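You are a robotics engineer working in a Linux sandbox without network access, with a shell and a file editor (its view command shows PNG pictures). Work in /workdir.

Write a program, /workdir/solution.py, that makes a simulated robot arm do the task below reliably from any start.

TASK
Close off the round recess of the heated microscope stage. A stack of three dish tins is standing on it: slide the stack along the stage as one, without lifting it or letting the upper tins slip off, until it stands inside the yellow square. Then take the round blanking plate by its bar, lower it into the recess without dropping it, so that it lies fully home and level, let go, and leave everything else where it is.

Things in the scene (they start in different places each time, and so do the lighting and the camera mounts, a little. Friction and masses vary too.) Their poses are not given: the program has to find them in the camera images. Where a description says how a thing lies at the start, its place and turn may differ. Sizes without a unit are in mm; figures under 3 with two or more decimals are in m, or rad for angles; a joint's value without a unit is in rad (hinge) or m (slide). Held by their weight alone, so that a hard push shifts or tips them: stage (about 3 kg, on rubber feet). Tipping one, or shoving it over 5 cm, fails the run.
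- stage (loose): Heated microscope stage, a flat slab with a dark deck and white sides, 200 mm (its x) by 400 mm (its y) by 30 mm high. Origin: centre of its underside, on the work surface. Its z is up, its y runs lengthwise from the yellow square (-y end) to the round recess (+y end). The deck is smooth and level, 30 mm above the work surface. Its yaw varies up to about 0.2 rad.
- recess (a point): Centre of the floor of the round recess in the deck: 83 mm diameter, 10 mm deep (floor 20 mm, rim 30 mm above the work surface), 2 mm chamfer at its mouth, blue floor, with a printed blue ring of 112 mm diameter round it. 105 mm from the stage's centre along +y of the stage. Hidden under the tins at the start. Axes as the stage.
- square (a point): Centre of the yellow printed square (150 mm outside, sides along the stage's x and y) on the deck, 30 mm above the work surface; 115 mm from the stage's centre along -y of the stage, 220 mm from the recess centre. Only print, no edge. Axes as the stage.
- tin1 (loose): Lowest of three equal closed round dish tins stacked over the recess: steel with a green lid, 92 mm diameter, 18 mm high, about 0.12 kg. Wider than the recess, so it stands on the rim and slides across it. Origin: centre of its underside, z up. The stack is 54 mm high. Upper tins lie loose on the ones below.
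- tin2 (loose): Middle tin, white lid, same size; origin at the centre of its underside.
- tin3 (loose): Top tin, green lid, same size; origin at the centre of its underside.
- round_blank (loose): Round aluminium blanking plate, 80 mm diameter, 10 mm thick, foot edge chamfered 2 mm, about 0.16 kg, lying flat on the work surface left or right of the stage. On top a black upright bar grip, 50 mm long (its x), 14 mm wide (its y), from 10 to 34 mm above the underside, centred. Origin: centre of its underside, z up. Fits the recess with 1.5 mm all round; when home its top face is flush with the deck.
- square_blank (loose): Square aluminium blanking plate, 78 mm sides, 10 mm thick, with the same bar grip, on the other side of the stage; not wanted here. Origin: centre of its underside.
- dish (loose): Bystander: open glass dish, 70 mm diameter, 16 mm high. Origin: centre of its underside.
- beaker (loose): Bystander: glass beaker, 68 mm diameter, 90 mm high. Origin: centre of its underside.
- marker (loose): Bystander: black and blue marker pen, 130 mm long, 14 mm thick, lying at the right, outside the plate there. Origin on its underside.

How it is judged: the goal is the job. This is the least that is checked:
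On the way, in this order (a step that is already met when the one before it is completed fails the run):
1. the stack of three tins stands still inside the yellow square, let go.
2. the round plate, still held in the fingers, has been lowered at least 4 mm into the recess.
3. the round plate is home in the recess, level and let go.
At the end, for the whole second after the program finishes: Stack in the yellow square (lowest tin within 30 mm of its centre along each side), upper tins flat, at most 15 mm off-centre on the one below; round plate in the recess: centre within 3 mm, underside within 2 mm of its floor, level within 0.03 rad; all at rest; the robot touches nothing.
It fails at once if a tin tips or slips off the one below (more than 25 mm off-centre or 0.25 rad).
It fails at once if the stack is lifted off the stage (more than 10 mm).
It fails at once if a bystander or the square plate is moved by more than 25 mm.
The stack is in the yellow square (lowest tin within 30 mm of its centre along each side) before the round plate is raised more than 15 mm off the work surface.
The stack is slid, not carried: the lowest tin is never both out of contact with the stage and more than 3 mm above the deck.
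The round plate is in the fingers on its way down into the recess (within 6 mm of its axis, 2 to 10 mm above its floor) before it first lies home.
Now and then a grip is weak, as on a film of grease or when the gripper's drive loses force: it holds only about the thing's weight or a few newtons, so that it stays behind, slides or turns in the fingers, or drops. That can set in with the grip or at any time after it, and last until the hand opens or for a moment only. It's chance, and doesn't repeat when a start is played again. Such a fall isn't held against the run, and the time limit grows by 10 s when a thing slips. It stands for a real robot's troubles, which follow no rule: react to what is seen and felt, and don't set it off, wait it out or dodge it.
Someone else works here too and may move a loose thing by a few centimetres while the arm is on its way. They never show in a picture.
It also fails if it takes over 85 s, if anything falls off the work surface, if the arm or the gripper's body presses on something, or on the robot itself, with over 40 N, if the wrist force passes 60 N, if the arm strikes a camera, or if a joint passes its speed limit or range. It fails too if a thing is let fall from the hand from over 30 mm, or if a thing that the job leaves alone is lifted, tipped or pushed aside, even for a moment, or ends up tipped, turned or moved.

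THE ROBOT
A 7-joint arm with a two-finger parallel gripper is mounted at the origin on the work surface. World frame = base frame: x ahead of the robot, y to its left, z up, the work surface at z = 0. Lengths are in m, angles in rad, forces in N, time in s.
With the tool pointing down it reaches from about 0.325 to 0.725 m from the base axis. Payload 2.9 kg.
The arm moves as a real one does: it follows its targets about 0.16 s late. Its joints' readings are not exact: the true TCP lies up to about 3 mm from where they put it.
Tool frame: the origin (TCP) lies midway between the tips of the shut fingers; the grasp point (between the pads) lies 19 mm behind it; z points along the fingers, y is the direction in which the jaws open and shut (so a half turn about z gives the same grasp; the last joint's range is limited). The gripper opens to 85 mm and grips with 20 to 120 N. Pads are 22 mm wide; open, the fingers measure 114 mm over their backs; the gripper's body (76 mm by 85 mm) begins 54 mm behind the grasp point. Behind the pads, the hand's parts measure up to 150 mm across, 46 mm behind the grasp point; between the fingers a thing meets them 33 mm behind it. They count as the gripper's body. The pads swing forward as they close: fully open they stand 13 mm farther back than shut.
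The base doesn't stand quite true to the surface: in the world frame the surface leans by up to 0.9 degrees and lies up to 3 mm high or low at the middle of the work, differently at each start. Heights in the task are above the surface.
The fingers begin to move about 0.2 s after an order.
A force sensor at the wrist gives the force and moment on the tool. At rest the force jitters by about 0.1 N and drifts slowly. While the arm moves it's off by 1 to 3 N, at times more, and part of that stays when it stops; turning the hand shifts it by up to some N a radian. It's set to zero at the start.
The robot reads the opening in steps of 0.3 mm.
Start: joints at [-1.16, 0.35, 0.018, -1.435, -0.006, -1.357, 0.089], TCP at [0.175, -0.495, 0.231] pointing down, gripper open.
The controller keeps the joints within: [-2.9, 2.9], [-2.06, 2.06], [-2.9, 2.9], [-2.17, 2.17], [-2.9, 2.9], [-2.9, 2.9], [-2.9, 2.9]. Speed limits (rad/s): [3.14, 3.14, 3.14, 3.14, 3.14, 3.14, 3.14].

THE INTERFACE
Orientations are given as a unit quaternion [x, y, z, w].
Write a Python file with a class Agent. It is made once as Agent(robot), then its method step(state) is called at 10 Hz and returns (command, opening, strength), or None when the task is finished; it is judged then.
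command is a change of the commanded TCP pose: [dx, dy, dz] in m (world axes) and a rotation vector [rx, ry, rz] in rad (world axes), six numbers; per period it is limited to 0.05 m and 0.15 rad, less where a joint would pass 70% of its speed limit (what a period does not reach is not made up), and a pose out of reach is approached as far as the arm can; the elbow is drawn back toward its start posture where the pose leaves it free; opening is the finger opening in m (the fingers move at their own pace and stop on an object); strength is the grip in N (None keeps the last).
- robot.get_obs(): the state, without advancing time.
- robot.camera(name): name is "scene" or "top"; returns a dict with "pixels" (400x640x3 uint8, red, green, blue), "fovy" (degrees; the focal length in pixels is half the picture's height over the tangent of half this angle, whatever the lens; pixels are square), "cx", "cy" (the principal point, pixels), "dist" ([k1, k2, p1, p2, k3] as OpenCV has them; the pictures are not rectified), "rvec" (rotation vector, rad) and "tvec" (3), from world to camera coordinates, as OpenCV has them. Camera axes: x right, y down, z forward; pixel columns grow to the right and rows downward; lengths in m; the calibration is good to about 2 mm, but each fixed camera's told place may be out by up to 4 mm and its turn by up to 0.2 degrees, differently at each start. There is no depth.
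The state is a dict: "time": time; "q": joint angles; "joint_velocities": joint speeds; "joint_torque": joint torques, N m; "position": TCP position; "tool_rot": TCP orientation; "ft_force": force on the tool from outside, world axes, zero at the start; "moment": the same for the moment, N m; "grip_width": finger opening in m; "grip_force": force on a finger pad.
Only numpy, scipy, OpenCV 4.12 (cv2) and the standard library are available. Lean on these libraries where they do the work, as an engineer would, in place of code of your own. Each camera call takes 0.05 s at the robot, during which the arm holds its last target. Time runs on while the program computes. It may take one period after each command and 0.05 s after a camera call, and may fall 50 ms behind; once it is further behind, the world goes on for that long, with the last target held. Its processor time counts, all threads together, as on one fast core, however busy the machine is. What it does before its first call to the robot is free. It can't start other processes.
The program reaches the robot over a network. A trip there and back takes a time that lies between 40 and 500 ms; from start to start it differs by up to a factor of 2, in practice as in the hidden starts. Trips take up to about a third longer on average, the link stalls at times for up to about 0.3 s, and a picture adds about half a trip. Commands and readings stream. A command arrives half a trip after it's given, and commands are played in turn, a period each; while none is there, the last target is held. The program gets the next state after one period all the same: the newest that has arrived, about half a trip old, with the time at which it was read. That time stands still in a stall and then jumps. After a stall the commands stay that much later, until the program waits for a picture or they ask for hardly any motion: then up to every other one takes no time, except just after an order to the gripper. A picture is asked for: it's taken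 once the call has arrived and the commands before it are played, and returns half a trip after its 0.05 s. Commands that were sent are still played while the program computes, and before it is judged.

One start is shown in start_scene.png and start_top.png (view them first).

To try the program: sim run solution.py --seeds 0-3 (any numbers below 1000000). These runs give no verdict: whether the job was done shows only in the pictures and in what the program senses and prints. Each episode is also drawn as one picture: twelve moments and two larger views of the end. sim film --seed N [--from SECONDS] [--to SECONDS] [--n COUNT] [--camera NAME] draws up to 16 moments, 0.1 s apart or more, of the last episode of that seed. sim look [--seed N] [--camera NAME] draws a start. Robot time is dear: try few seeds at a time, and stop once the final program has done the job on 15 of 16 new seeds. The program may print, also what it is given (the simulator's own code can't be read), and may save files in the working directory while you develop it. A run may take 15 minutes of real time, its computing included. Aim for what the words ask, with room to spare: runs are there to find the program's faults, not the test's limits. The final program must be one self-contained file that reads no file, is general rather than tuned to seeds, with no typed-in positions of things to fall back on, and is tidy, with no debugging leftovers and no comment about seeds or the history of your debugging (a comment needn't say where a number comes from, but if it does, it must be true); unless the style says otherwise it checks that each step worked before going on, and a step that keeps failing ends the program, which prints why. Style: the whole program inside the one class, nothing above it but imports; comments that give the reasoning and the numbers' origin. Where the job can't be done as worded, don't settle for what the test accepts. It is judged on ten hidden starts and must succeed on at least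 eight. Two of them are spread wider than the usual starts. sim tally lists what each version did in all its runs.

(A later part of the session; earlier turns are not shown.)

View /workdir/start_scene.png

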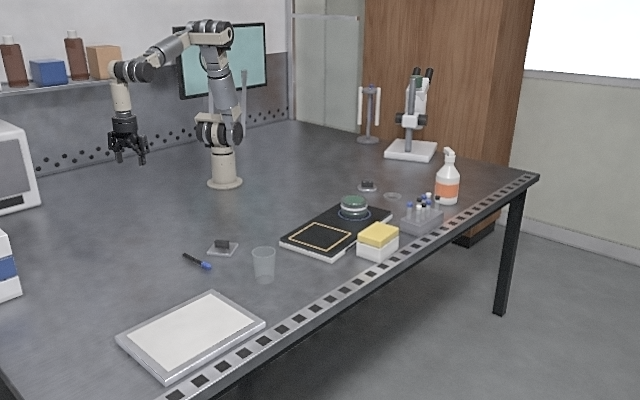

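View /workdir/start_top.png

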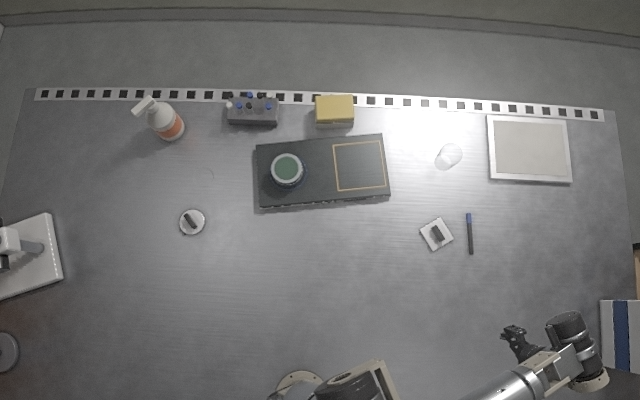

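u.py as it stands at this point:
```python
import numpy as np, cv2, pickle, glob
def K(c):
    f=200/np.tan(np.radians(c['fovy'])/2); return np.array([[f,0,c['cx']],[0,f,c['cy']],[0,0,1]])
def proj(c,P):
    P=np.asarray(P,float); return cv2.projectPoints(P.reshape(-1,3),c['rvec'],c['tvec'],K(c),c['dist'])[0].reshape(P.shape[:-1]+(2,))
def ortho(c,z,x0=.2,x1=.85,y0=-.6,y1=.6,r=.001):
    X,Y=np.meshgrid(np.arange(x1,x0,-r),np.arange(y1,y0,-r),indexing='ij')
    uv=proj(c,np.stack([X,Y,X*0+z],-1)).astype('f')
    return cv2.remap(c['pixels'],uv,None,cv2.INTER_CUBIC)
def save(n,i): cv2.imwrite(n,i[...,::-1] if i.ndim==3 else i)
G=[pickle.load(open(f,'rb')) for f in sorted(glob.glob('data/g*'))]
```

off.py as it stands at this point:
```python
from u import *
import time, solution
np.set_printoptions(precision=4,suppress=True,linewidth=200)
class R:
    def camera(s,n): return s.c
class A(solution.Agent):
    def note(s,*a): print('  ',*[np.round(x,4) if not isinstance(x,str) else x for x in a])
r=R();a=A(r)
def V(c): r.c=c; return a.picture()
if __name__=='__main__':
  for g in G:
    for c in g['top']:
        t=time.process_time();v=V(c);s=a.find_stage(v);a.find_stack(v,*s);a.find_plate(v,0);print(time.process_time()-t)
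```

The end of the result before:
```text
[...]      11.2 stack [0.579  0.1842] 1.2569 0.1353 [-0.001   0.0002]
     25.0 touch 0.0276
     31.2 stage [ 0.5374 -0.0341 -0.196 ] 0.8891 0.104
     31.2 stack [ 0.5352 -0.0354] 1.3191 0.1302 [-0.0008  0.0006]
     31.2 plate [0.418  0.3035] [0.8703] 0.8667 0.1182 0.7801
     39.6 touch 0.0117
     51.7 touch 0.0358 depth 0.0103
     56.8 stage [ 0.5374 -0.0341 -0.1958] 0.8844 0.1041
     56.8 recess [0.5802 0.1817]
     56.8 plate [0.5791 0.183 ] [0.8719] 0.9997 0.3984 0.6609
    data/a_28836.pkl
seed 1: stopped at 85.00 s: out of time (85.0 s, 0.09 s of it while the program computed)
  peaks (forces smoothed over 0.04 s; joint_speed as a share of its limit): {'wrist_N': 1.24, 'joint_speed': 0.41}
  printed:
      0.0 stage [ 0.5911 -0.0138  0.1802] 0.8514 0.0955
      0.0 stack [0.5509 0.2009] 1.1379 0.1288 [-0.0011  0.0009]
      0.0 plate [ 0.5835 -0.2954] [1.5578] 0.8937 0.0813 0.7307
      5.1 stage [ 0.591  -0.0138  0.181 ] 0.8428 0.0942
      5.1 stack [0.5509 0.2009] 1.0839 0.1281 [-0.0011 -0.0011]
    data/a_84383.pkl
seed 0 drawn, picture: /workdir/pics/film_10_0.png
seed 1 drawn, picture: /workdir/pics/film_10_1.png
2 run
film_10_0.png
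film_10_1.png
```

```bash
cd /workdir; cat > lg.py <<'E'
import pickle,sys,numpy as np
np.set_printoptions(precision=1,suppress=True,linewidth=200,floatmode='fixed')
L=pickle.load(open(sys.argv[1],'rb'));k=int(sys.argv[4]) if len(sys.argv)>4 else 1
for s in L['st'][::k]:
    if float(sys.argv[2])<=s['time']<=float(sys.argv[3]): print('%.2f'%s['time'],s['target']*1e3,(s['position']-s['target'])*1e3,s['ft_force'],np.int32(s['moment']*1e3),'%.1f %.0f'%(s['grip_width']*1e3,s['grip_force']))
E
cat > pv.py <<'E'
from u import *
import sys
L=pickle.load(open(sys.argv[1],'rb'));T=[]
for t,n,c in L['pics']:
    i=c['pixels'][90:290,140:500] if n=='top' else c['pixels'][110:310,140:500]
    i=cv2.resize(i,None,fx=1.4,fy=1.4,interpolation=cv2.INTER_CUBIC);cv2.putText(i,'%.1f'%t,(5,20),0,.7,(255,0,0),2);T.append(i)
while len(T)%4:T.append(T[0]*0)
save('a.png',np.vstack([np.hstack(T[i:i+4]) for i in range(0,len(T),4)]))
E
f=data/a_28836.pkl; python3 pv.py $f; python3 lg.py $f 4.5 26 3; python3 lg.py $f 37 54 2;  python3 lg.py data/a_84383.pkl 7 20 10
```

View /workdir/a.png

View /workdir/pics/film_10_0.png

```text
4.73 [593.1 256.9 140.0] [-3.5 -1.0  0.2] [ 0.1  0.0 -0.2] [12 12 -3] 56.1 0
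5.04 [593.1 256.9 140.0] [-4.0  0.2  0.2] [ 0.0 -0.3 -0.2] [ 3 -4  7] 56.1 0
5.79 [592.9 256.9 114.7] [-2.6 -0.4 25.1] [ 0.2 -0.3  0.2] [ 7 16  7] 56.1 0
6.09 [592.9 256.9  91.9] [-2.1 -0.2 28.5] [ 0.3  0.4 -0.6] [ 3 -9  8] 56.1 0
6.40 [592.9 256.9  45.2] [-2.6 -0.4 50.9] [ 0.0 -0.0  0.1] [ 6  3 -6] 56.1 0
6.70 [592.9 256.9  40.0] [-3.5 -0.7 12.5] [ 1.0  0.0 -0.2] [  0 -11   1] 56.1 0
6.99 [592.9 256.9  40.0] [-3.1 -0.7  1.1] [0.2 0.2 0.1] [  6   8 -12] 56.1 0
7.30 [592.9 256.9  40.0] [-3.8 -1.0 -0.1] [ 0.2  0.1 -0.1] [ -4  -7 -16] 56.1 0
7.60 [592.9 256.9  40.0] [-4.7 -1.4 -0.9] [ 0.4  0.1 -0.1] [ 10 -16 -12] 56.1 0
7.90 [592.9 256.9  40.0] [-3.8 -1.0 -0.2] [ 0.4  0.3 -0.0] [  2 -15   8] 56.1 0
8.18 [592.9 256.9  40.0] [-3.4 -0.8  0.1] [ 0.4  0.2 -0.0] [ 13 -15   0] 56.1 0
8.50 [592.9 256.9  40.0] [-3.2 -0.7  0.2] [ 0.4  0.2 -0.0] [ 10 -10  10] 56.1 0
8.80 [592.9 256.9  39.0] [-3.2 -0.7  1.3] [0.4 0.1 0.0] [-17  -6  -9] 56.1 0
9.10 [592.9 256.9  36.0] [-3.4 -0.9  3.6] [ 0.0 -0.0 -0.0] [  0   8 -10] 56.1 0
9.39 [592.9 256.9  33.0] [-2.7 -0.5  4.2] [0.1 0.1 0.1] [-6  0 -5] 56.1 0
9.70 [592.9 256.9  30.0] [-2.0 -0.2  4.7] [ 0.2 -0.3  0.0] [-8 17  7] 56.1 0
10.00 [592.9 256.9  27.0] [-2.6 -0.4  4.2] [ 0.1 -0.2  0.0] [-18  -1  -3] 56.1 0
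10.30 [592.9 256.9  25.0] [-3.0 -0.6  4.3] [0.3 0.5 8.0] [178 217 -13] 56.1 4
10.59 [592.9 256.9  25.0] [-2.9 -0.5  4.1] [-2.1  0.2 16.8] [135 962   6] 56.1 8
10.90 [592.9 256.9  27.9] [-2.9 -0.5  1.2] [-2.0  0.3 17.8] [167 948  -9] 56.1 9
11.19 [592.8 256.5  36.1] [-2.9 -0.2 -7.0] [-1.4  0.4 17.4] [175 789  10] 56.1 9
11.84 [592.0 252.2  36.1] [-4.0  2.9 -2.6] [ 0.2 -0.2 -0.0] [ 6 -8  3] 56.1 0
12.12 [590.5 244.6  36.1] [-1.1  9.7  1.6] [ 0.4  0.0 -0.1] [18  4 17] 56.1 0
12.43 [588.9 235.8  36.1] [-1.0  9.6  0.8] [-0.0  0.3  0.0] [14  2 18] 56.1 0
12.74 [587.4 228.2  36.1] [-1.5  7.9  0.4] [0.2 0.0 0.2] [12  1  8] 56.1 0
13.04 [586.6 223.9  36.1] [-2.2  5.2  0.4] [0.7 0.7 0.1] [141 -51  11] 56.1 0
13.34 [586.3 222.4  36.1] [-2.9  1.5  0.3] [0.1 0.7 0.1] [126 -16   0] 56.1 0
13.63 [585.3 216.9  36.1] [-2.2  5.3  0.3] [0.1 0.9 0.0] [157 -32  -6] 56.1 0
13.93 [583.4 207.3  36.1] [-1.3  9.9  0.3] [-0.0  1.0  0.2] [151 -25   7] 56.1 0
14.24 [580.9 194.3  36.1] [-0.5 13.6  0.2] [ 0.2  0.9 -0.2] [149 -30   5] 56.1 0
14.54 [577.9 178.5  36.1] [ 0.1 16.8  0.2] [ 0.2  0.7 -0.5] [128 -13   0] 56.1 0
14.84 [574.5 160.7  36.1] [ 0.6 19.3  0.2] [ 0.1  0.9 -0.9] [133 -36   9] 56.1 0
15.13 [570.8 141.4  36.1] [ 1.0 21.6  0.3] [-0.5  1.0 -0.7] [129 -25   2] 56.1 0
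15.44 [567.0 121.4  36.1] [ 1.1 22.1  0.3] [ 0.4  0.7 -0.6] [122 -10   0] 56.1 0
15.74 [563.2 101.3  36.1] [ 1.2 22.3  0.3] [ 1.0  0.8 -0.5] [145 -38   2] 56.1 0
16.03 [559.4  81.7  36.1] [ 1.2 22.2  0.3] [ 0.7  0.6 -0.6] [138 -21  -3] 56.1 0
16.34 [555.9  63.3  36.1] [ 0.8 20.4  0.3] [ 0.4  0.4 -0.7] [130 -12  -8] 56.1 0
16.63 [552.8  46.8  36.1] [ 0.6 18.9  0.3] [ 0.3  1.0 -1.0] [142 -28  -7] 56.1 0
16.94 [550.1  32.8  36.1] [-0.1 15.7  0.3] [ 0.4  0.3 -1.1] [130 -25  11] 56.1 0
17.23 [548.0  22.0  36.1] [-0.7 12.5  0.3] [ 0.4  0.4 -0.8] [134 -34  12] 56.1 0
17.52 [546.7  15.0  36.1] [-1.5  8.3  0.3] [ 0.2  0.8 -1.5] [127 -27   5] 56.1 0
17.82 [546.2  12.6  36.1] [-2.5  3.0  0.3] [ 0.3  0.8 -0.8] [133 -24   0] 56.1 0
18.13 [546.2  12.6  36.1] [-3.2 -0.4  0.2] [ 0.4  0.8 -0.7] [129 -35  13] 56.1 0
18.38 [546.2  12.6  36.1] [-3.2 -0.7  0.3] [ 0.4  0.8 -0.7] [143 -41   0] 56.1 0
18.73 [546.2  12.6  36.1] [-3.3 -0.8  0.2] [ 0.5  0.9 -0.7] [130 -32  -7] 56.1 0
19.04 [546.2  12.6  36.1] [-3.3 -0.9  0.3] [ 0.4  0.7 -0.9] [116 -39   6] 56.1 0
19.34 [546.2  12.6  36.1] [-3.3 -0.9  0.3] [ 0.5  0.8 -0.9] [135 -42  10] 56.1 0
19.63 [546.2  12.6  36.1] [-3.3 -1.0  0.3] [ 0.6  0.9 -0.8] [147 -48   0] 56.1 0
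19.93 [546.9  15.9  36.1] [-4.0 -4.3  0.3] [ 0.5  0.9 -0.9] [142 -30   3] 56.1 0
20.58 [551.7  41.2  36.1] [ -8.7 -28.8   0.4] [ 0.5 -0.1  0.2] [-15 -22  13] 56.1 0
20.88 [552.3  44.5  36.1] [-5.0 -7.0  2.3] [ 0.4 -0.2 -0.2] [ 13   7 -12] 56.1 0
21.18 [552.3  44.5  36.1] [-3.4  0.7  0.6] [ 0.1 -0.2  0.2] [-15   5   8] 56.1 0
21.48 [552.3  44.5  36.1] [-3.4  0.8  0.2] [0.1 0.1 0.2] [ 10 -10  -7] 56.1 0
21.77 [552.3  44.5  36.1] [-3.3  0.0  0.2] [ 0.3  0.3 -0.0] [ 12 -15   0] 56.1 0
22.08 [552.3  44.5  36.1] [-3.2 -0.5  0.2] [0.2 0.2 0.3] [-11  11  -7] 56.1 0
22.38 [552.3  44.5  36.1] [-3.2 -0.9  0.3] [0.2 0.2 0.1] [ 6 -5  4] 56.1 0
22.68 [552.3  44.5  36.1] [-3.2 -0.9  0.3] [0.3 0.3 0.0] [  6 -17   1] 56.1 0
22.98 [552.3  44.5  35.1] [-3.2 -1.0  1.3] [0.2 0.3 0.0] [26 -7 14] 56.1 0
23.27 [552.3  44.5  32.1] [-3.4 -1.3  3.8] [ 0.2  0.3 -0.1] [ 16 -12  11] 56.1 0
23.58 [552.3  44.5  29.1] [-2.4 -1.2  4.6] [0.5 0.1 0.0] [  5 -10   2] 56.1 0
23.88 [552.3  44.5  26.2] [-1.4 -1.0  4.9] [ 0.2 -0.0  0.3] [-6  1 -6] 56.1 0
24.06 [552.3  44.5  23.7] [-2.5 -1.2  5.0] [ 0.2  0.1 -0.4] [ 2 -2  9] 56.1 0
24.48 [552.3  44.5  23.7] [-2.7 -1.3  4.0] [-2.3  0.5 15.1] [186 933   5] 56.1 8
24.78 [552.3  44.5  23.7] [-2.7 -1.3  3.9] [-4.4  1.6 20.8] [ 407 1395    0] 56.1 10
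25.08 [552.3  44.5  40.3] [ -2.7  -1.3 -12.7] [-4.5  1.8 21.0] [ 457 1431  -13] 56.1 11
25.38 [552.3  44.5  96.4] [ -2.9  -1.5 -68.3] [ 3.0  0.6 -0.4] [  45 -294   -5] 56.1 0
25.68 [552.3  44.5 130.0] [ -5.8  -1.9 -60.0] [-1.0 -0.2  0.1] [-13  -4   1] 56.1 0
25.98 [548.6  51.2 130.0] [ -1.3  -8.4 -13.2] [-0.2  0.2  0.8] [ 1  1 -1] 56.1 0
37.00 [418.0 303.5  22.0] [-4.3 -1.7 -0.5] [-0.7 -0.5  0.2] [-12  40  24] 46.0 0
37.17 [418.0 303.5  22.0] [-3.5 -1.0 -0.0] [-0.5 -0.5  0.3] [-9 25 -2] 46.0 0
37.40 [418.0 303.5  22.0] [-3.2 -0.8  0.2] [-0.4 -0.6  0.3] [-22  27   8] 46.0 0
37.58 [418.0 303.5  21.0] [-3.2 -0.7  1.2] [-0.5 -0.6  0.3] [-22  13   6] 46.0 0
37.80 [418.0 303.5  19.0] [-3.2 -0.7  3.1] [-0.6 -0.5  0.3] [-26  24   1] 46.0 0
38.00 [418.0 303.5  17.0] [-3.5 -0.9  3.8] [-0.5 -0.4  0.1] [-21  38   6] 46.0 0
38.19 [418.0 303.5  15.0] [-2.8 -0.4  4.2] [-0.4 -0.8  0.2] [-7 18 12] 46.0 0
38.40 [418.0 303.5  13.0] [-2.2  0.1  4.4] [-0.4 -0.7  0.3] [-13  20   6] 46.0 0
38.59 [418.0 303.5  11.0] [-1.8  0.5  4.8] [-0.2 -0.4  0.3] [-8 15 16] 46.0 0
38.79 [418.0 303.5   9.0] [-2.7 -0.3  4.1] [-0.3 -0.6  0.1] [-13  29  -4] 46.0 0
39.00 [418.0 303.5   8.0] [-2.9 -0.5  3.9] [-1.0 -0.0  8.1] [201 254   9] 46.0 4
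39.20 [418.0 303.5   8.0] [-2.9 -0.4  3.8] [-3.1 -0.6 18.1] [207 865  56] 46.0 9
39.40 [418.0 303.5   8.0] [-2.9 -0.4  3.7] [-4.2 -1.4 23.6] [ 176 1185   74] 46.0 12
39.60 [418.0 303.5  10.8] [-3.0 -0.4  0.9] [-4.2 -1.2 24.3] [ 182 1215   97] 46.0 12
39.79 [418.0 303.5  18.7] [-2.9 -0.4 -7.0] [-3.9 -1.1 24.1] [ 235 1142   68] 46.0 12
39.99 [418.0 303.5  18.7] [-3.0 -0.6 -6.8] [0.2 1.2 9.8] [398 139   4] 46.0 5
40.18 [418.0 303.5  18.7] [-5.6 -2.9 -5.6] [-0.4 -0.2 -0.0] [13 22 10] 46.0 0
40.39 [418.0 303.5  18.7] [-4.6 -1.9 -2.1] [-0.8 -0.3  0.1] [-4  6 15] 17.8 0
40.60 [418.0 303.5  18.7] [-4.0 -1.1 -0.8] [-0.5  0.1 -1.7] [16 37 -8] 12.8 62
40.80 [418.0 303.5  18.7] [-3.5 -1.1 -0.0] [-0.7 -0.2 -1.6] [ 2 21  0] 12.8 62
40.98 [418.0 303.5  18.7] [-3.4 -0.8  0.2] [-0.8 -0.1 -1.7] [ 17  41 -10] 12.8 62
41.55 [418.0 303.5  36.1] [ -3.2  -0.7 -17.1] [-0.7 -0.1 -1.6] [ 1 24 -7] 12.8 62
41.73 [418.0 303.5  74.3] [ -3.7  -0.9 -51.5] [-0.6 -0.4 -2.3] [-20  23  -1] 12.8 62
41.96 [418.0 303.5 112.6] [ -3.3  -0.6 -61.4] [-0.8 -1.0 -2.2] [-2 21  9] 12.8 62
42.16 [418.0 303.5 130.0] [ -3.2   0.1 -41.3] [-0.3 -0.8 -1.4] [-4 27  9] 12.8 62
42.36 [428.3 295.8 130.0] [-13.8   8.1 -10.9] [-0.1 -0.6 -1.3] [ 0 19 12] 12.8 62
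42.55 [454.6 276.0 130.0] [-38.1  25.8  -1.2] [-1.2 -0.1 -1.6] [37 52  0] 12.8 62
42.76 [489.8 249.6 130.0] [-56.0  40.4   3.1] [-0.9 -0.1 -1.7] [28 63 21] 12.8 62
42.96 [526.7 221.9 130.0] [-63.6  46.0   2.3] [-0.8 -0.1 -2.2] [-3 26 -5] 12.8 62
43.16 [558.3 198.1 130.0] [-59.1  42.2   2.4] [-0.4  0.5 -2.3] [-4 30 11] 12.8 62
43.36 [577.5 183.7 130.0] [-42.8  28.0   2.5] [-0.7  0.1 -1.6] [-14  38  17] 12.8 62
43.56 [580.2 181.7 125.6] [-16.9   5.2   6.7] [ 0.2  0.0 -2.1] [-15  15   3] 12.8 62
43.74 [580.2 181.7  98.9] [-5.4 -1.2 31.7] [-0.6 -0.3 -1.2] [-2 -6 10] 12.8 62
43.88 [580.2 181.7  66.7] [-4.6 -1.5 58.9] [-1.7 -1.4 -1.6] [-58 182   8] 12.8 62
44.16 [580.2 181.7  51.1] [-3.1  2.7 48.8] [-0.4  0.1 -0.5] [-8 13 -3] 12.8 62
44.35 [580.2 181.7  51.1] [-3.9  2.3 22.8] [-1.6 -0.5 -2.6] [-7 40  0] 12.8 62
44.56 [580.2 181.7  51.1] [-3.6 -0.3  3.9] [-0.7 -0.5 -1.9] [-13  31   7] 12.8 62
44.76 [580.2 181.7  51.1] [-3.1 -0.8  0.9] [-0.8 -0.4 -1.7] [ 0 27 -1] 12.8 62
44.96 [580.2 181.7  51.1] [-3.2 -0.8  0.4] [-0.6 -0.4 -1.6] [-12  27   3] 12.8 62
45.16 [580.2 181.7  51.1] [-3.3 -0.8  0.1] [-0.7 -0.6 -1.6] [-15  16  -3] 12.8 62
45.35 [580.2 181.7  51.1] [-3.4 -0.8 -0.2] [-0.7 -0.6 -1.6] [-9 23  4] 12.8 62
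45.55 [580.2 181.7  51.1] [-3.4 -0.8 -0.4] [-0.7 -0.6 -1.7] [-2 14  7] 12.8 62
45.76 [580.2 181.7  51.1] [-3.5 -0.9 -0.7] [-0.8 -0.4 -1.6] [-14  37  11] 12.8 62
45.96 [580.2 181.7  51.1] [-3.6 -0.9 -0.9] [-0.5 -0.4 -1.8] [-2 24  8] 12.8 62
46.16 [580.2 181.7  51.1] [-3.6 -0.9 -1.1] [-0.7 -0.4 -1.7] [-15  29  15] 12.8 62
46.81 [580.2 181.7  51.1] [-3.2 -0.7  0.2] [-0.6 -0.5 -1.5] [-8 34  9] 12.8 62
47.01 [580.2 181.7  51.1] [-3.1 -0.7  0.4] [-0.6 -0.5 -1.7] [ 2 26  8] 12.8 62
47.21 [580.2 181.7  51.1] [-3.4 -0.8  0.1] [-0.6 -0.4 -1.6] [-2 34 -3] 12.8 62
47.41 [580.2 181.7  51.1] [-3.3 -0.8  0.1] [-0.6 -0.4 -1.4] [ 3 24 12] 12.8 62
47.61 [580.2 181.7  51.1] [-3.2 -0.7  0.4] [-0.7 -0.3 -1.6] [-2 32 -2] 12.8 62
47.80 [580.2 181.7  51.1] [-3.1 -0.7  0.4] [-0.7 -0.4 -1.5] [-6 22 12] 12.8 62
48.00 [580.2 181.7  51.1] [-3.1 -0.7  0.4] [-0.4 -0.3 -1.4] [0 6 6] 12.8 62
48.21 [580.2 181.7  51.1] [-3.3 -0.8  0.1] [-0.5 -0.6 -1.5] [-12  35  15] 12.8 62
48.41 [580.2 181.7  51.1] [-3.3 -0.8  0.1] [-0.5 -0.4 -1.6] [-10  31   7] 12.8 62
48.60 [580.2 181.7  51.1] [-3.2 -0.7  0.2] [-0.7 -0.7 -1.7] [-4 27  9] 12.8 62
48.81 [580.2 181.7  51.1] [-3.0 -0.7  0.5] [-0.6 -0.3 -1.6] [ 4 18 10] 12.8 62
49.01 [580.2 181.7  49.1] [-3.3 -0.8  2.2] [-0.5 -0.3 -1.5] [ 0 28  7] 12.8 62
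49.18 [580.2 181.7  47.1] [-3.3 -0.8  4.2] [-0.7 -0.2 -1.6] [ 0 37 20] 12.8 62
49.40 [580.2 181.7  45.7] [-2.9 -0.6  5.0] [-0.5 -0.5 -1.5] [-11  14   2] 12.8 62
49.61 [580.2 181.7  45.1] [-2.4 -0.5  5.0] [-0.4 -0.2 -1.5] [-3 22  4] 12.8 62
49.81 [580.2 181.7  43.1] [-2.9 -0.6  4.4] [-0.4 -0.6 -1.6] [-10  29   9] 12.8 62
49.99 [580.2 181.7  41.1] [-3.1 -0.7  4.4] [-0.4 -0.4 -1.5] [-11  10   8] 12.8 62
50.21 [580.2 181.7  39.1] [-3.2 -0.5  4.0] [-0.5  0.0 -1.4] [46 10 -2] 12.8 62
50.41 [580.2 181.7  37.1] [-3.3 -0.5  3.9] [-0.3 -0.1 -1.4] [61  0 10] 12.8 62
50.60 [580.2 181.7  35.1] [-3.3 -0.5  4.0] [-0.4  0.4 -1.4] [95 -2 10] 12.8 62
50.73 [580.2 181.7  33.1] [-3.2 -0.5  4.6] [-0.3  0.5 -1.3] [179 -18   0] 12.8 62
51.01 [580.2 181.7  31.1] [-3.2 -0.5  5.0] [-0.8  0.6  2.9] [250 216  -5] 12.8 63
51.20 [580.2 181.7  31.1] [-3.1 -0.5  4.7] [-2.4  0.6 10.7] [384 702   5] 12.8 64
51.41 [580.2 181.7  31.1] [-2.6 -0.6  4.7] [-4.2  0.8 19.1] [ 436 1118    4] 12.8 66
51.61 [580.2 181.7  31.1] [-2.5 -0.6  4.7] [-4.9  0.7 20.5] [ 406 1239    8] 12.8 66
51.80 [580.2 181.7  31.1] [-2.5 -0.6  4.6] [-5.0  0.7 20.4] [ 413 1256    5] 12.8 66
52.00 [580.2 181.7  31.1] [-2.5 -0.6  4.7] [-4.9  0.8 20.5] [ 421 1278   13] 12.8 66
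52.20 [580.2 181.7  31.1] [-2.5 -0.6  4.6] [-5.1  0.8 20.2] [ 434 1276    8] 12.8 66
52.41 [580.2 181.7  31.1] [-2.5 -0.6  4.7] [-5.0  0.2 20.4] [ 347 1269    3] 12.8 66
52.61 [580.2 181.7  31.1] [-1.4 -1.6  2.1] [-1.7  2.2  0.7] [199 129  -5] 25.8 0
52.81 [580.2 181.7  31.1] [-1.3 -4.6  0.6] [-0.5 -0.6  3.0] [ 0 51  9] 40.1 1
53.01 [580.2 181.7  31.1] [-1.2 -4.5  0.6] [ 0.0 -0.9  3.7] [-75 -27  24] 40.1 2
53.20 [580.2 181.7  35.4] [-1.3 -3.9 -3.6] [ 1.0 -1.9  3.6] [-224 -212   12] 40.1 2
53.41 [580.2 181.7  62.4] [ -2.2  -2.7 -30.7] [ 1.4 -2.0  3.2] [-282 -314   -1] 40.1 1
53.60 [580.2 181.7  98.7] [-10.6  -1.5 -64.2] [-1.3 -0.6 -2.4] [-23  33   0] 40.1 0
53.81 [580.2 181.7 125.8] [ -7.5   4.4 -57.4] [-0.5 -0.4 -0.6] [-31   4   3] 40.1 0
54.00 [580.2 186.8 130.0] [ -7.3   0.8 -29.2] [-0.9 -0.3  0.1] [-15  15   7] 40.1 0
7.43 [537.3 273.6  40.0] [-0.1 -2.3  4.9] [-0.1  0.0  0.7] [ 1 17  0] 56.1 0
8.43 [537.3 273.6  40.0] [ 0.7 -1.9  5.4] [-0.2 -0.1  0.7] [ 7 25  4] 56.1 0
9.43 [537.3 273.6  41.4] [ 0.8 -1.8  5.0] [-0.3  0.2  0.5] [20 13  2] 56.1 0
10.43 [537.3 273.6  42.7] [ 0.7 -1.9  5.0] [-0.1  0.1  0.7] [ 2 17  4] 56.1 0
11.43 [537.3 273.6  43.8] [ 0.7 -1.9  5.0] [-0.1  0.0  0.5] [11 10  6] 56.1 0
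12.43 [537.3 273.6  44.6] [ 0.6 -1.9  5.0] [ 0.0 -0.2  0.6] [ 7 18 -1] 56.1 0
13.43 [537.3 273.6  45.2] [ 0.6 -2.0  5.0] [-0.0  0.0  0.7] [ 8 14  0] 56.1 0
14.43 [537.3 273.6  45.5] [ 0.6 -2.0  5.0] [-0.0  0.0  0.5] [ 3 27 -9] 56.1 0
15.43 [537.3 273.6  45.8] [ 0.6 -2.0  5.0] [ 0.1 -0.0  0.6] [ 6 32 10] 56.1 0
16.43 [537.3 273.6  45.9] [ 0.6 -2.0  5.0] [-0.1  0.0  0.6] [15 24  6] 56.1 0
17.43 [537.3 273.6  46.7] [ 0.5 -2.1  5.0] [-0.4 -0.1  0.2] [ 9 36 -8] 56.1 0
18.43 [537.3 273.6  47.7] [ 0.7 -2.0  5.0] [-0.2  0.1  0.7] [ 1  9 -7] 56.1 0
19.43 [537.3 273.6  48.9] [ 0.5 -1.9  5.0] [-0.0 -0.3  0.5] [ 15  36 -10] 56.1 0
```

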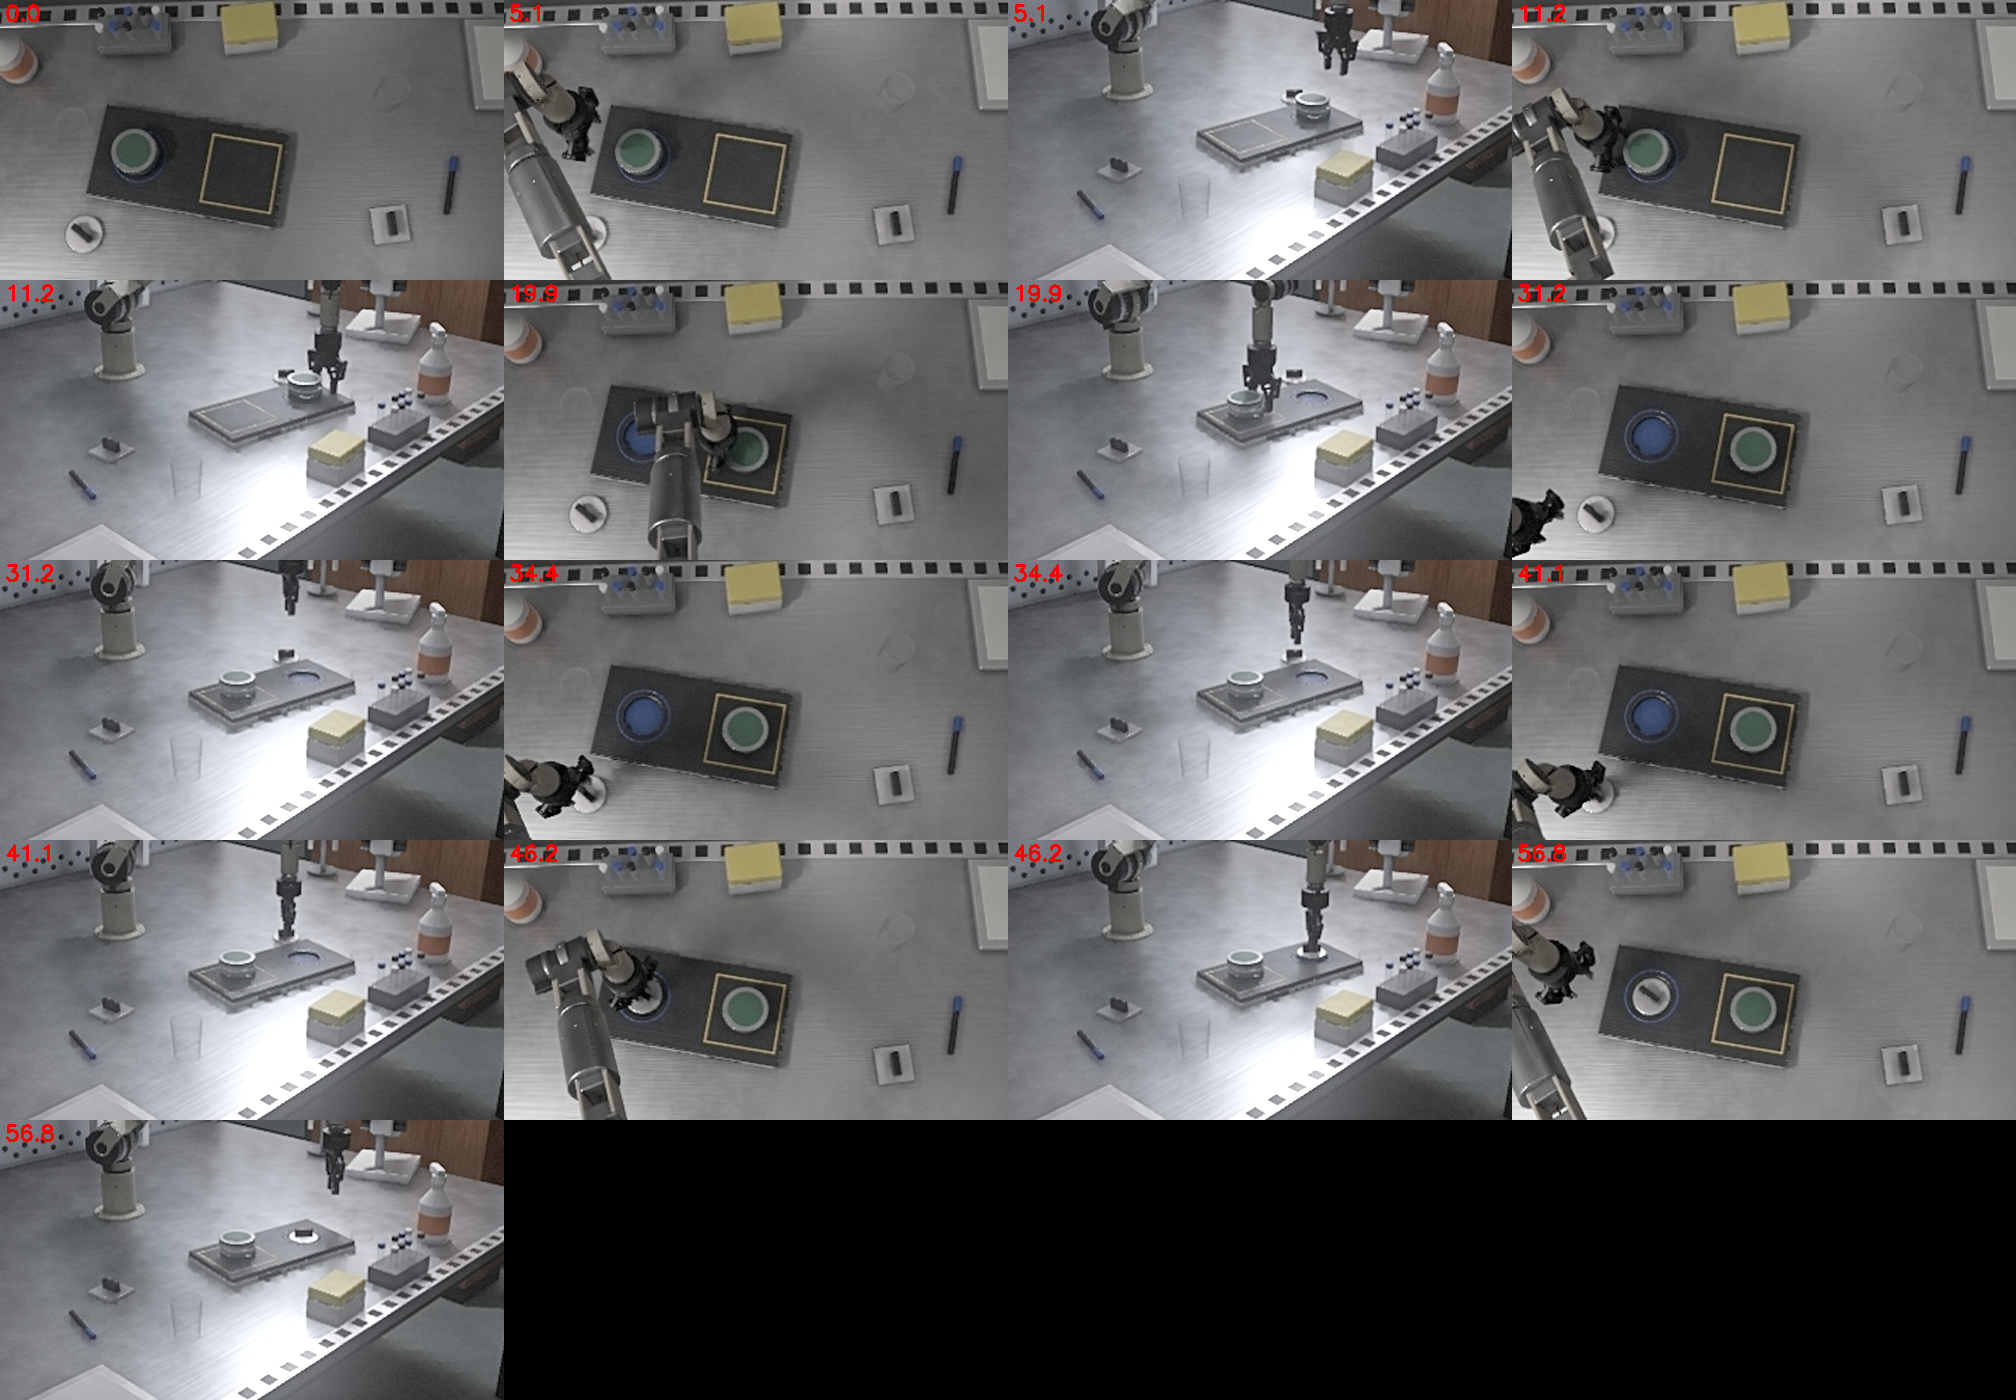

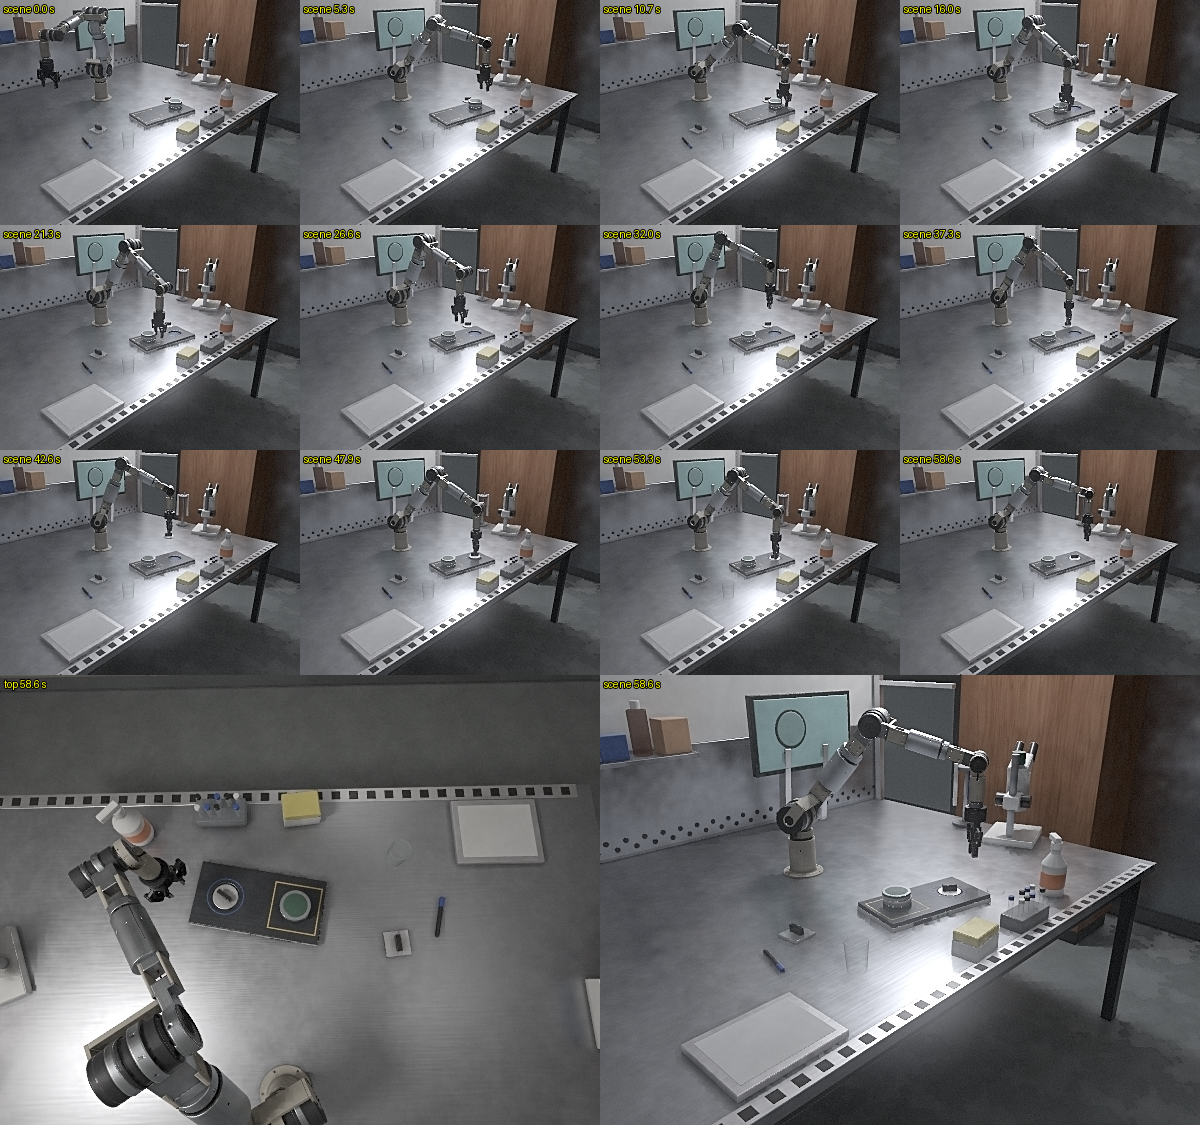

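```bash
cd /workdir; python3 lg.py data/a_84383.pkl 0 5 2; python3 - <<'E'
from off import *
from scipy.spatial.transform import Rotation as Ro
L=pickle.load(open('data/a_28836.pkl','rb'))
for s in L['st'][::30]: print('%.1f'%s['time'],np.hypot(*s['position'][:2]).round(3),s['position'][2].round(3),s['q'],Ro.from_quat(s['tool_rot']).as_matrix()[:,2])
for s in pickle.load(open('data/a_84383.pkl','rb'))['st'][:100:30]: print(Ro.from_quat(s['tool_rot']).as_matrix()[:,2])
a.note=lambda *x:0
for t,n,c in L['pics']:
    if n=='top' and t>30:
        v=V(c);sq,rc=a.find_stage(v)
        f=lambda p:a.outline(v,'light',a.circle(p[:2],p[2]+.002,.03),.4)-a.outline(v,'light',a.circle(p[:2],p[2]-.002,.03),.4)
        g=lambda p:-a.outline(v,'yellow',a.circle(p[:2],p[2]+.003,.03),.4)+a.outline(v,'yellow',a.circle(p[:2],p[2]-.003,.03),.4)
        print(t,rc,a.refine(f,[*rc,.054],[.001]*3),a.refine(g,[*rc,.054],[.001]*3))
        if 34<t<35: del a.note; a.fit_plate(v,np.array([.418,.3035]),0); a.note=lambda *x:0
E
```

```text
0.00 [ 175.5 -490.4  225.6] [-1.3 -2.7  0.3] [0.0 0.0 0.0] [  5 -11   3] 85.5 0
0.38 [ 185.1 -470.1  223.3] [-10.8 -22.9   2.7] [-0.6 -0.1  0.3] [-6 23  9] 85.5 0
0.58 [ 202.9 -432.5  219.1] [-23.0 -50.8   8.5] [-0.1  0.4  0.7] [-35  32   4] 67.4 0
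0.78 [ 227.5 -380.6  213.3] [-33.5 -74.6  12.7] [-0.1 -0.1 -0.0] [-17  28  -2] 56.1 0
0.99 [ 257.5 -317.3  206.2] [-42.6 -92.5  15.3] [-0.2 -0.5  0.7] [-17  32   4] 56.1 0
1.19 [ 291.4 -245.8  198.2] [ -48.0 -106.6   17.2] [-0.6 -0.2  0.0] [-15  19   6] 56.1 0
1.39 [ 327.7 -169.0  189.6] [ -51.7 -116.4   18.5] [0.6 0.4 0.3] [-8  9 20] 56.1 0
1.59 [365.2 -89.9 180.7] [ -54.5 -123.3   19.3] [-1.0  1.4 -0.4] [ 8 24  0] 56.1 0
1.79 [402.3 -11.5 171.9] [ -55.2 -126.3   19.6] [-1.1  0.8  0.2] [ 6 11  8] 56.1 0
1.99 [437.6  63.1 163.6] [ -56.4 -118.9   18.5] [-1.1  0.6  0.0] [32 67  7] 56.1 0
2.19 [469.7 130.8 156.0] [ -52.5 -109.3   17.8] [ 1.0  1.4 -0.3] [ 9 24 -5] 56.1 0
2.39 [497.1 188.8 149.5] [-45.2 -96.4  16.6] [0.6 0.8 1.3] [30  4 20] 56.1 0
2.59 [518.5 234.0 144.5] [-36.4 -81.2  14.7] [0.2 1.0 0.4] [34  5 -2] 56.1 0
2.78 [532.4 263.3 141.2] [-27.6 -57.7  12.4] [-0.1  0.8  1.7] [53 10  1] 56.1 0
2.98 [537.3 273.7 140.0] [-14.9 -28.2   9.2] [-0.3  0.4  0.3] [ 30   8 -10] 56.1 0
3.19 [537.3 273.7 140.0] [-4.9 -6.3  6.7] [0.2 0.4 0.0] [54 14  2] 56.1 0
3.38 [537.3 273.7 140.0] [ 0.2 -3.4  6.1] [-0.1 -0.1  0.4] [  3  15 -13] 56.1 0
3.59 [537.3 273.7 140.0] [ 0.9 -2.8  5.6] [0.0 0.3 0.3] [22 24  7] 56.1 0
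3.78 [537.3 273.7 140.0] [ 0.7 -2.5  5.4] [-0.1  0.4  0.3] [27 10  2] 56.1 0
3.98 [537.3 273.7 140.0] [ 0.5 -2.4  5.4] [-0.1  0.4  0.4] [22 21  3] 56.1 0
4.19 [537.3 273.7 140.0] [ 0.3 -2.3  5.4] [-0.2  0.3  0.3] [ 25   6 -13] 56.1 0
4.39 [537.3 273.7 140.0] [ 0.4 -2.1  5.4] [-0.3  0.3  0.3] [ 16  13 -12] 56.1 0
4.58 [537.3 273.7 140.0] [ 0.6 -2.0  5.4] [-0.3  0.3  0.3] [19 21  0] 56.1 0
4.79 [537.3 273.7 140.0] [ 0.6 -2.0  5.4] [-0.3  0.3  0.3] [13 31 -1] 56.1 0
4.99 [537.3 273.7 140.0] [ 0.7 -1.9  5.4] [-0.4  0.2  0.2] [ 13   9 -12] 56.1 0
0.0 0.525 0.231 [-1.158   0.3498  0.0223 -1.4348 -0.0062 -1.3568  0.0907] [ 0.0016  0.0004 -1.    ]
3.2 0.633 0.145 [ 0.244   0.6077  0.376  -1.2833 -0.2225 -1.2856  2.3772] [ 0.0055  0.0009 -1.    ]
6.7 0.643 0.053 [ 0.3822  0.7412  0.1627 -1.2928 -0.12   -1.1195  2.3204] [-0.0029  0.0002 -1.    ]
9.7 0.644 0.035 [ 0.4177  0.7706  0.1027 -1.2912 -0.0796 -1.0821  2.294 ] [ 0.0009  0.0018 -1.    ]
13.0 0.628 0.036 [ 0.3979  0.739   0.0744 -1.3463 -0.0555 -1.0589  2.2399] [-0.0012  0.0013 -1.    ]
16.0 0.57 0.036 [ 0.244   0.6323  0.0238 -1.5453 -0.016  -0.9655  2.0374] [-0.0015  0.0005 -1.    ]
19.0 0.543 0.036 [ 0.1037  0.5855 -0.0019 -1.6313  0.0021 -0.9263  1.8661] [-0.0016  0.0005 -1.    ]
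22.4 0.551 0.036 [ 0.1545  0.5985  0.0067 -1.6074 -0.0044 -0.9372  1.9272] [-0.0015 -0.     -1.    ]
25.4 0.551 0.028 [ 0.1544  0.611   0.0056 -1.6125 -0.0045 -0.9196  1.9373] [-0.0014 -0.0006 -1.    ]
28.4 0.503 0.132 [ 0.3903  0.3384  0.3143 -1.7289 -0.1167 -1.0919  0.6133] [ 0.001  -0.0001 -1.    ]
31.8 0.517 0.13 [ 0.7191  0.3888  0.1501 -1.6549 -0.0654 -1.1026  0.0064] [ 0.0013 -0.001  -1.    ]
35.4 0.515 0.04 [ 0.7019  0.5209  0.021  -1.729  -0.0155 -0.8888 -0.1357] [ 0.0034  0.0009 -1.    ]
38.4 0.515 0.017 [ 0.7252  0.5615 -0.0103 -1.7386  0.0051 -0.8392 -0.1526] [ 0.0028  0.0002 -1.    ]
41.7 0.513 0.023 [ 0.7335  0.554  -0.0213 -1.7344  0.0129 -0.8547 -0.1588] [-0.0001 -0.002  -1.    ]
44.8 0.605 0.052 [ 0.3701  0.683   0.0117 -1.4079 -0.0105 -1.0498 -0.4813] [ 0.0015 -0.0012 -1.    ]
48.2 0.605 0.051 [ 0.3541  0.679   0.0371 -1.4153 -0.0287 -1.0474 -0.4683] [ 0.001  -0.0013 -1.    ]
51.2 0.605 0.036 [ 0.3505  0.6971  0.0431 -1.4282 -0.0345 -1.0165 -0.4638] [ 0.0011 -0.0014 -1.    ]
54.2 0.604 0.123 [ 0.3521  0.6021  0.0556 -1.341  -0.0329 -1.2019 -0.4619] [-0.0027 -0.0003 -1.    ]
[-0.0028  0.0104 -0.9999]
[ 0.0037 -0.0126 -0.9999]
[-0.     -0.0109 -0.9999]
[ 0.0017 -0.0103 -0.9999]
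31.175 [0.5802 0.1817] (array([0.5806, 0.1829, 0.0565]), np.float64(1.1183588323394162)) (array([0.5799, 0.1829, 0.0521]), np.float64(0.09783830417620265))
34.3917 [0.5804 0.1817] (array([0.5806, 0.1829, 0.0565]), np.float64(1.1145631683742723)) (array([0.5801, 0.1831, 0.052 ]), np.float64(0.10010138893571299))
   plate [0.4187 0.303 ] [0.9562] 0.5538 0.2164 0.5031
41.0833 [0.5802 0.1817] (array([0.5806, 0.1829, 0.0565]), np.float64(1.1124476507946677)) (array([0.5799, 0.1829, 0.0521]), np.float64(0.09973769579621539))
46.25 [0.5802 0.1817] (array([0.5798, 0.1822, 0.0559]), np.float64(0.6631353357787422)) (array([0.5803, 0.183 , 0.0516]), np.float64(0.13826562016022992))
56.8083 [0.5802 0.1817] (array([0.5806, 0.1829, 0.0565]), np.float64(1.1780850347021907)) (array([0.5803, 0.1829, 0.0517]), np.float64(0.2217461525871238))
```

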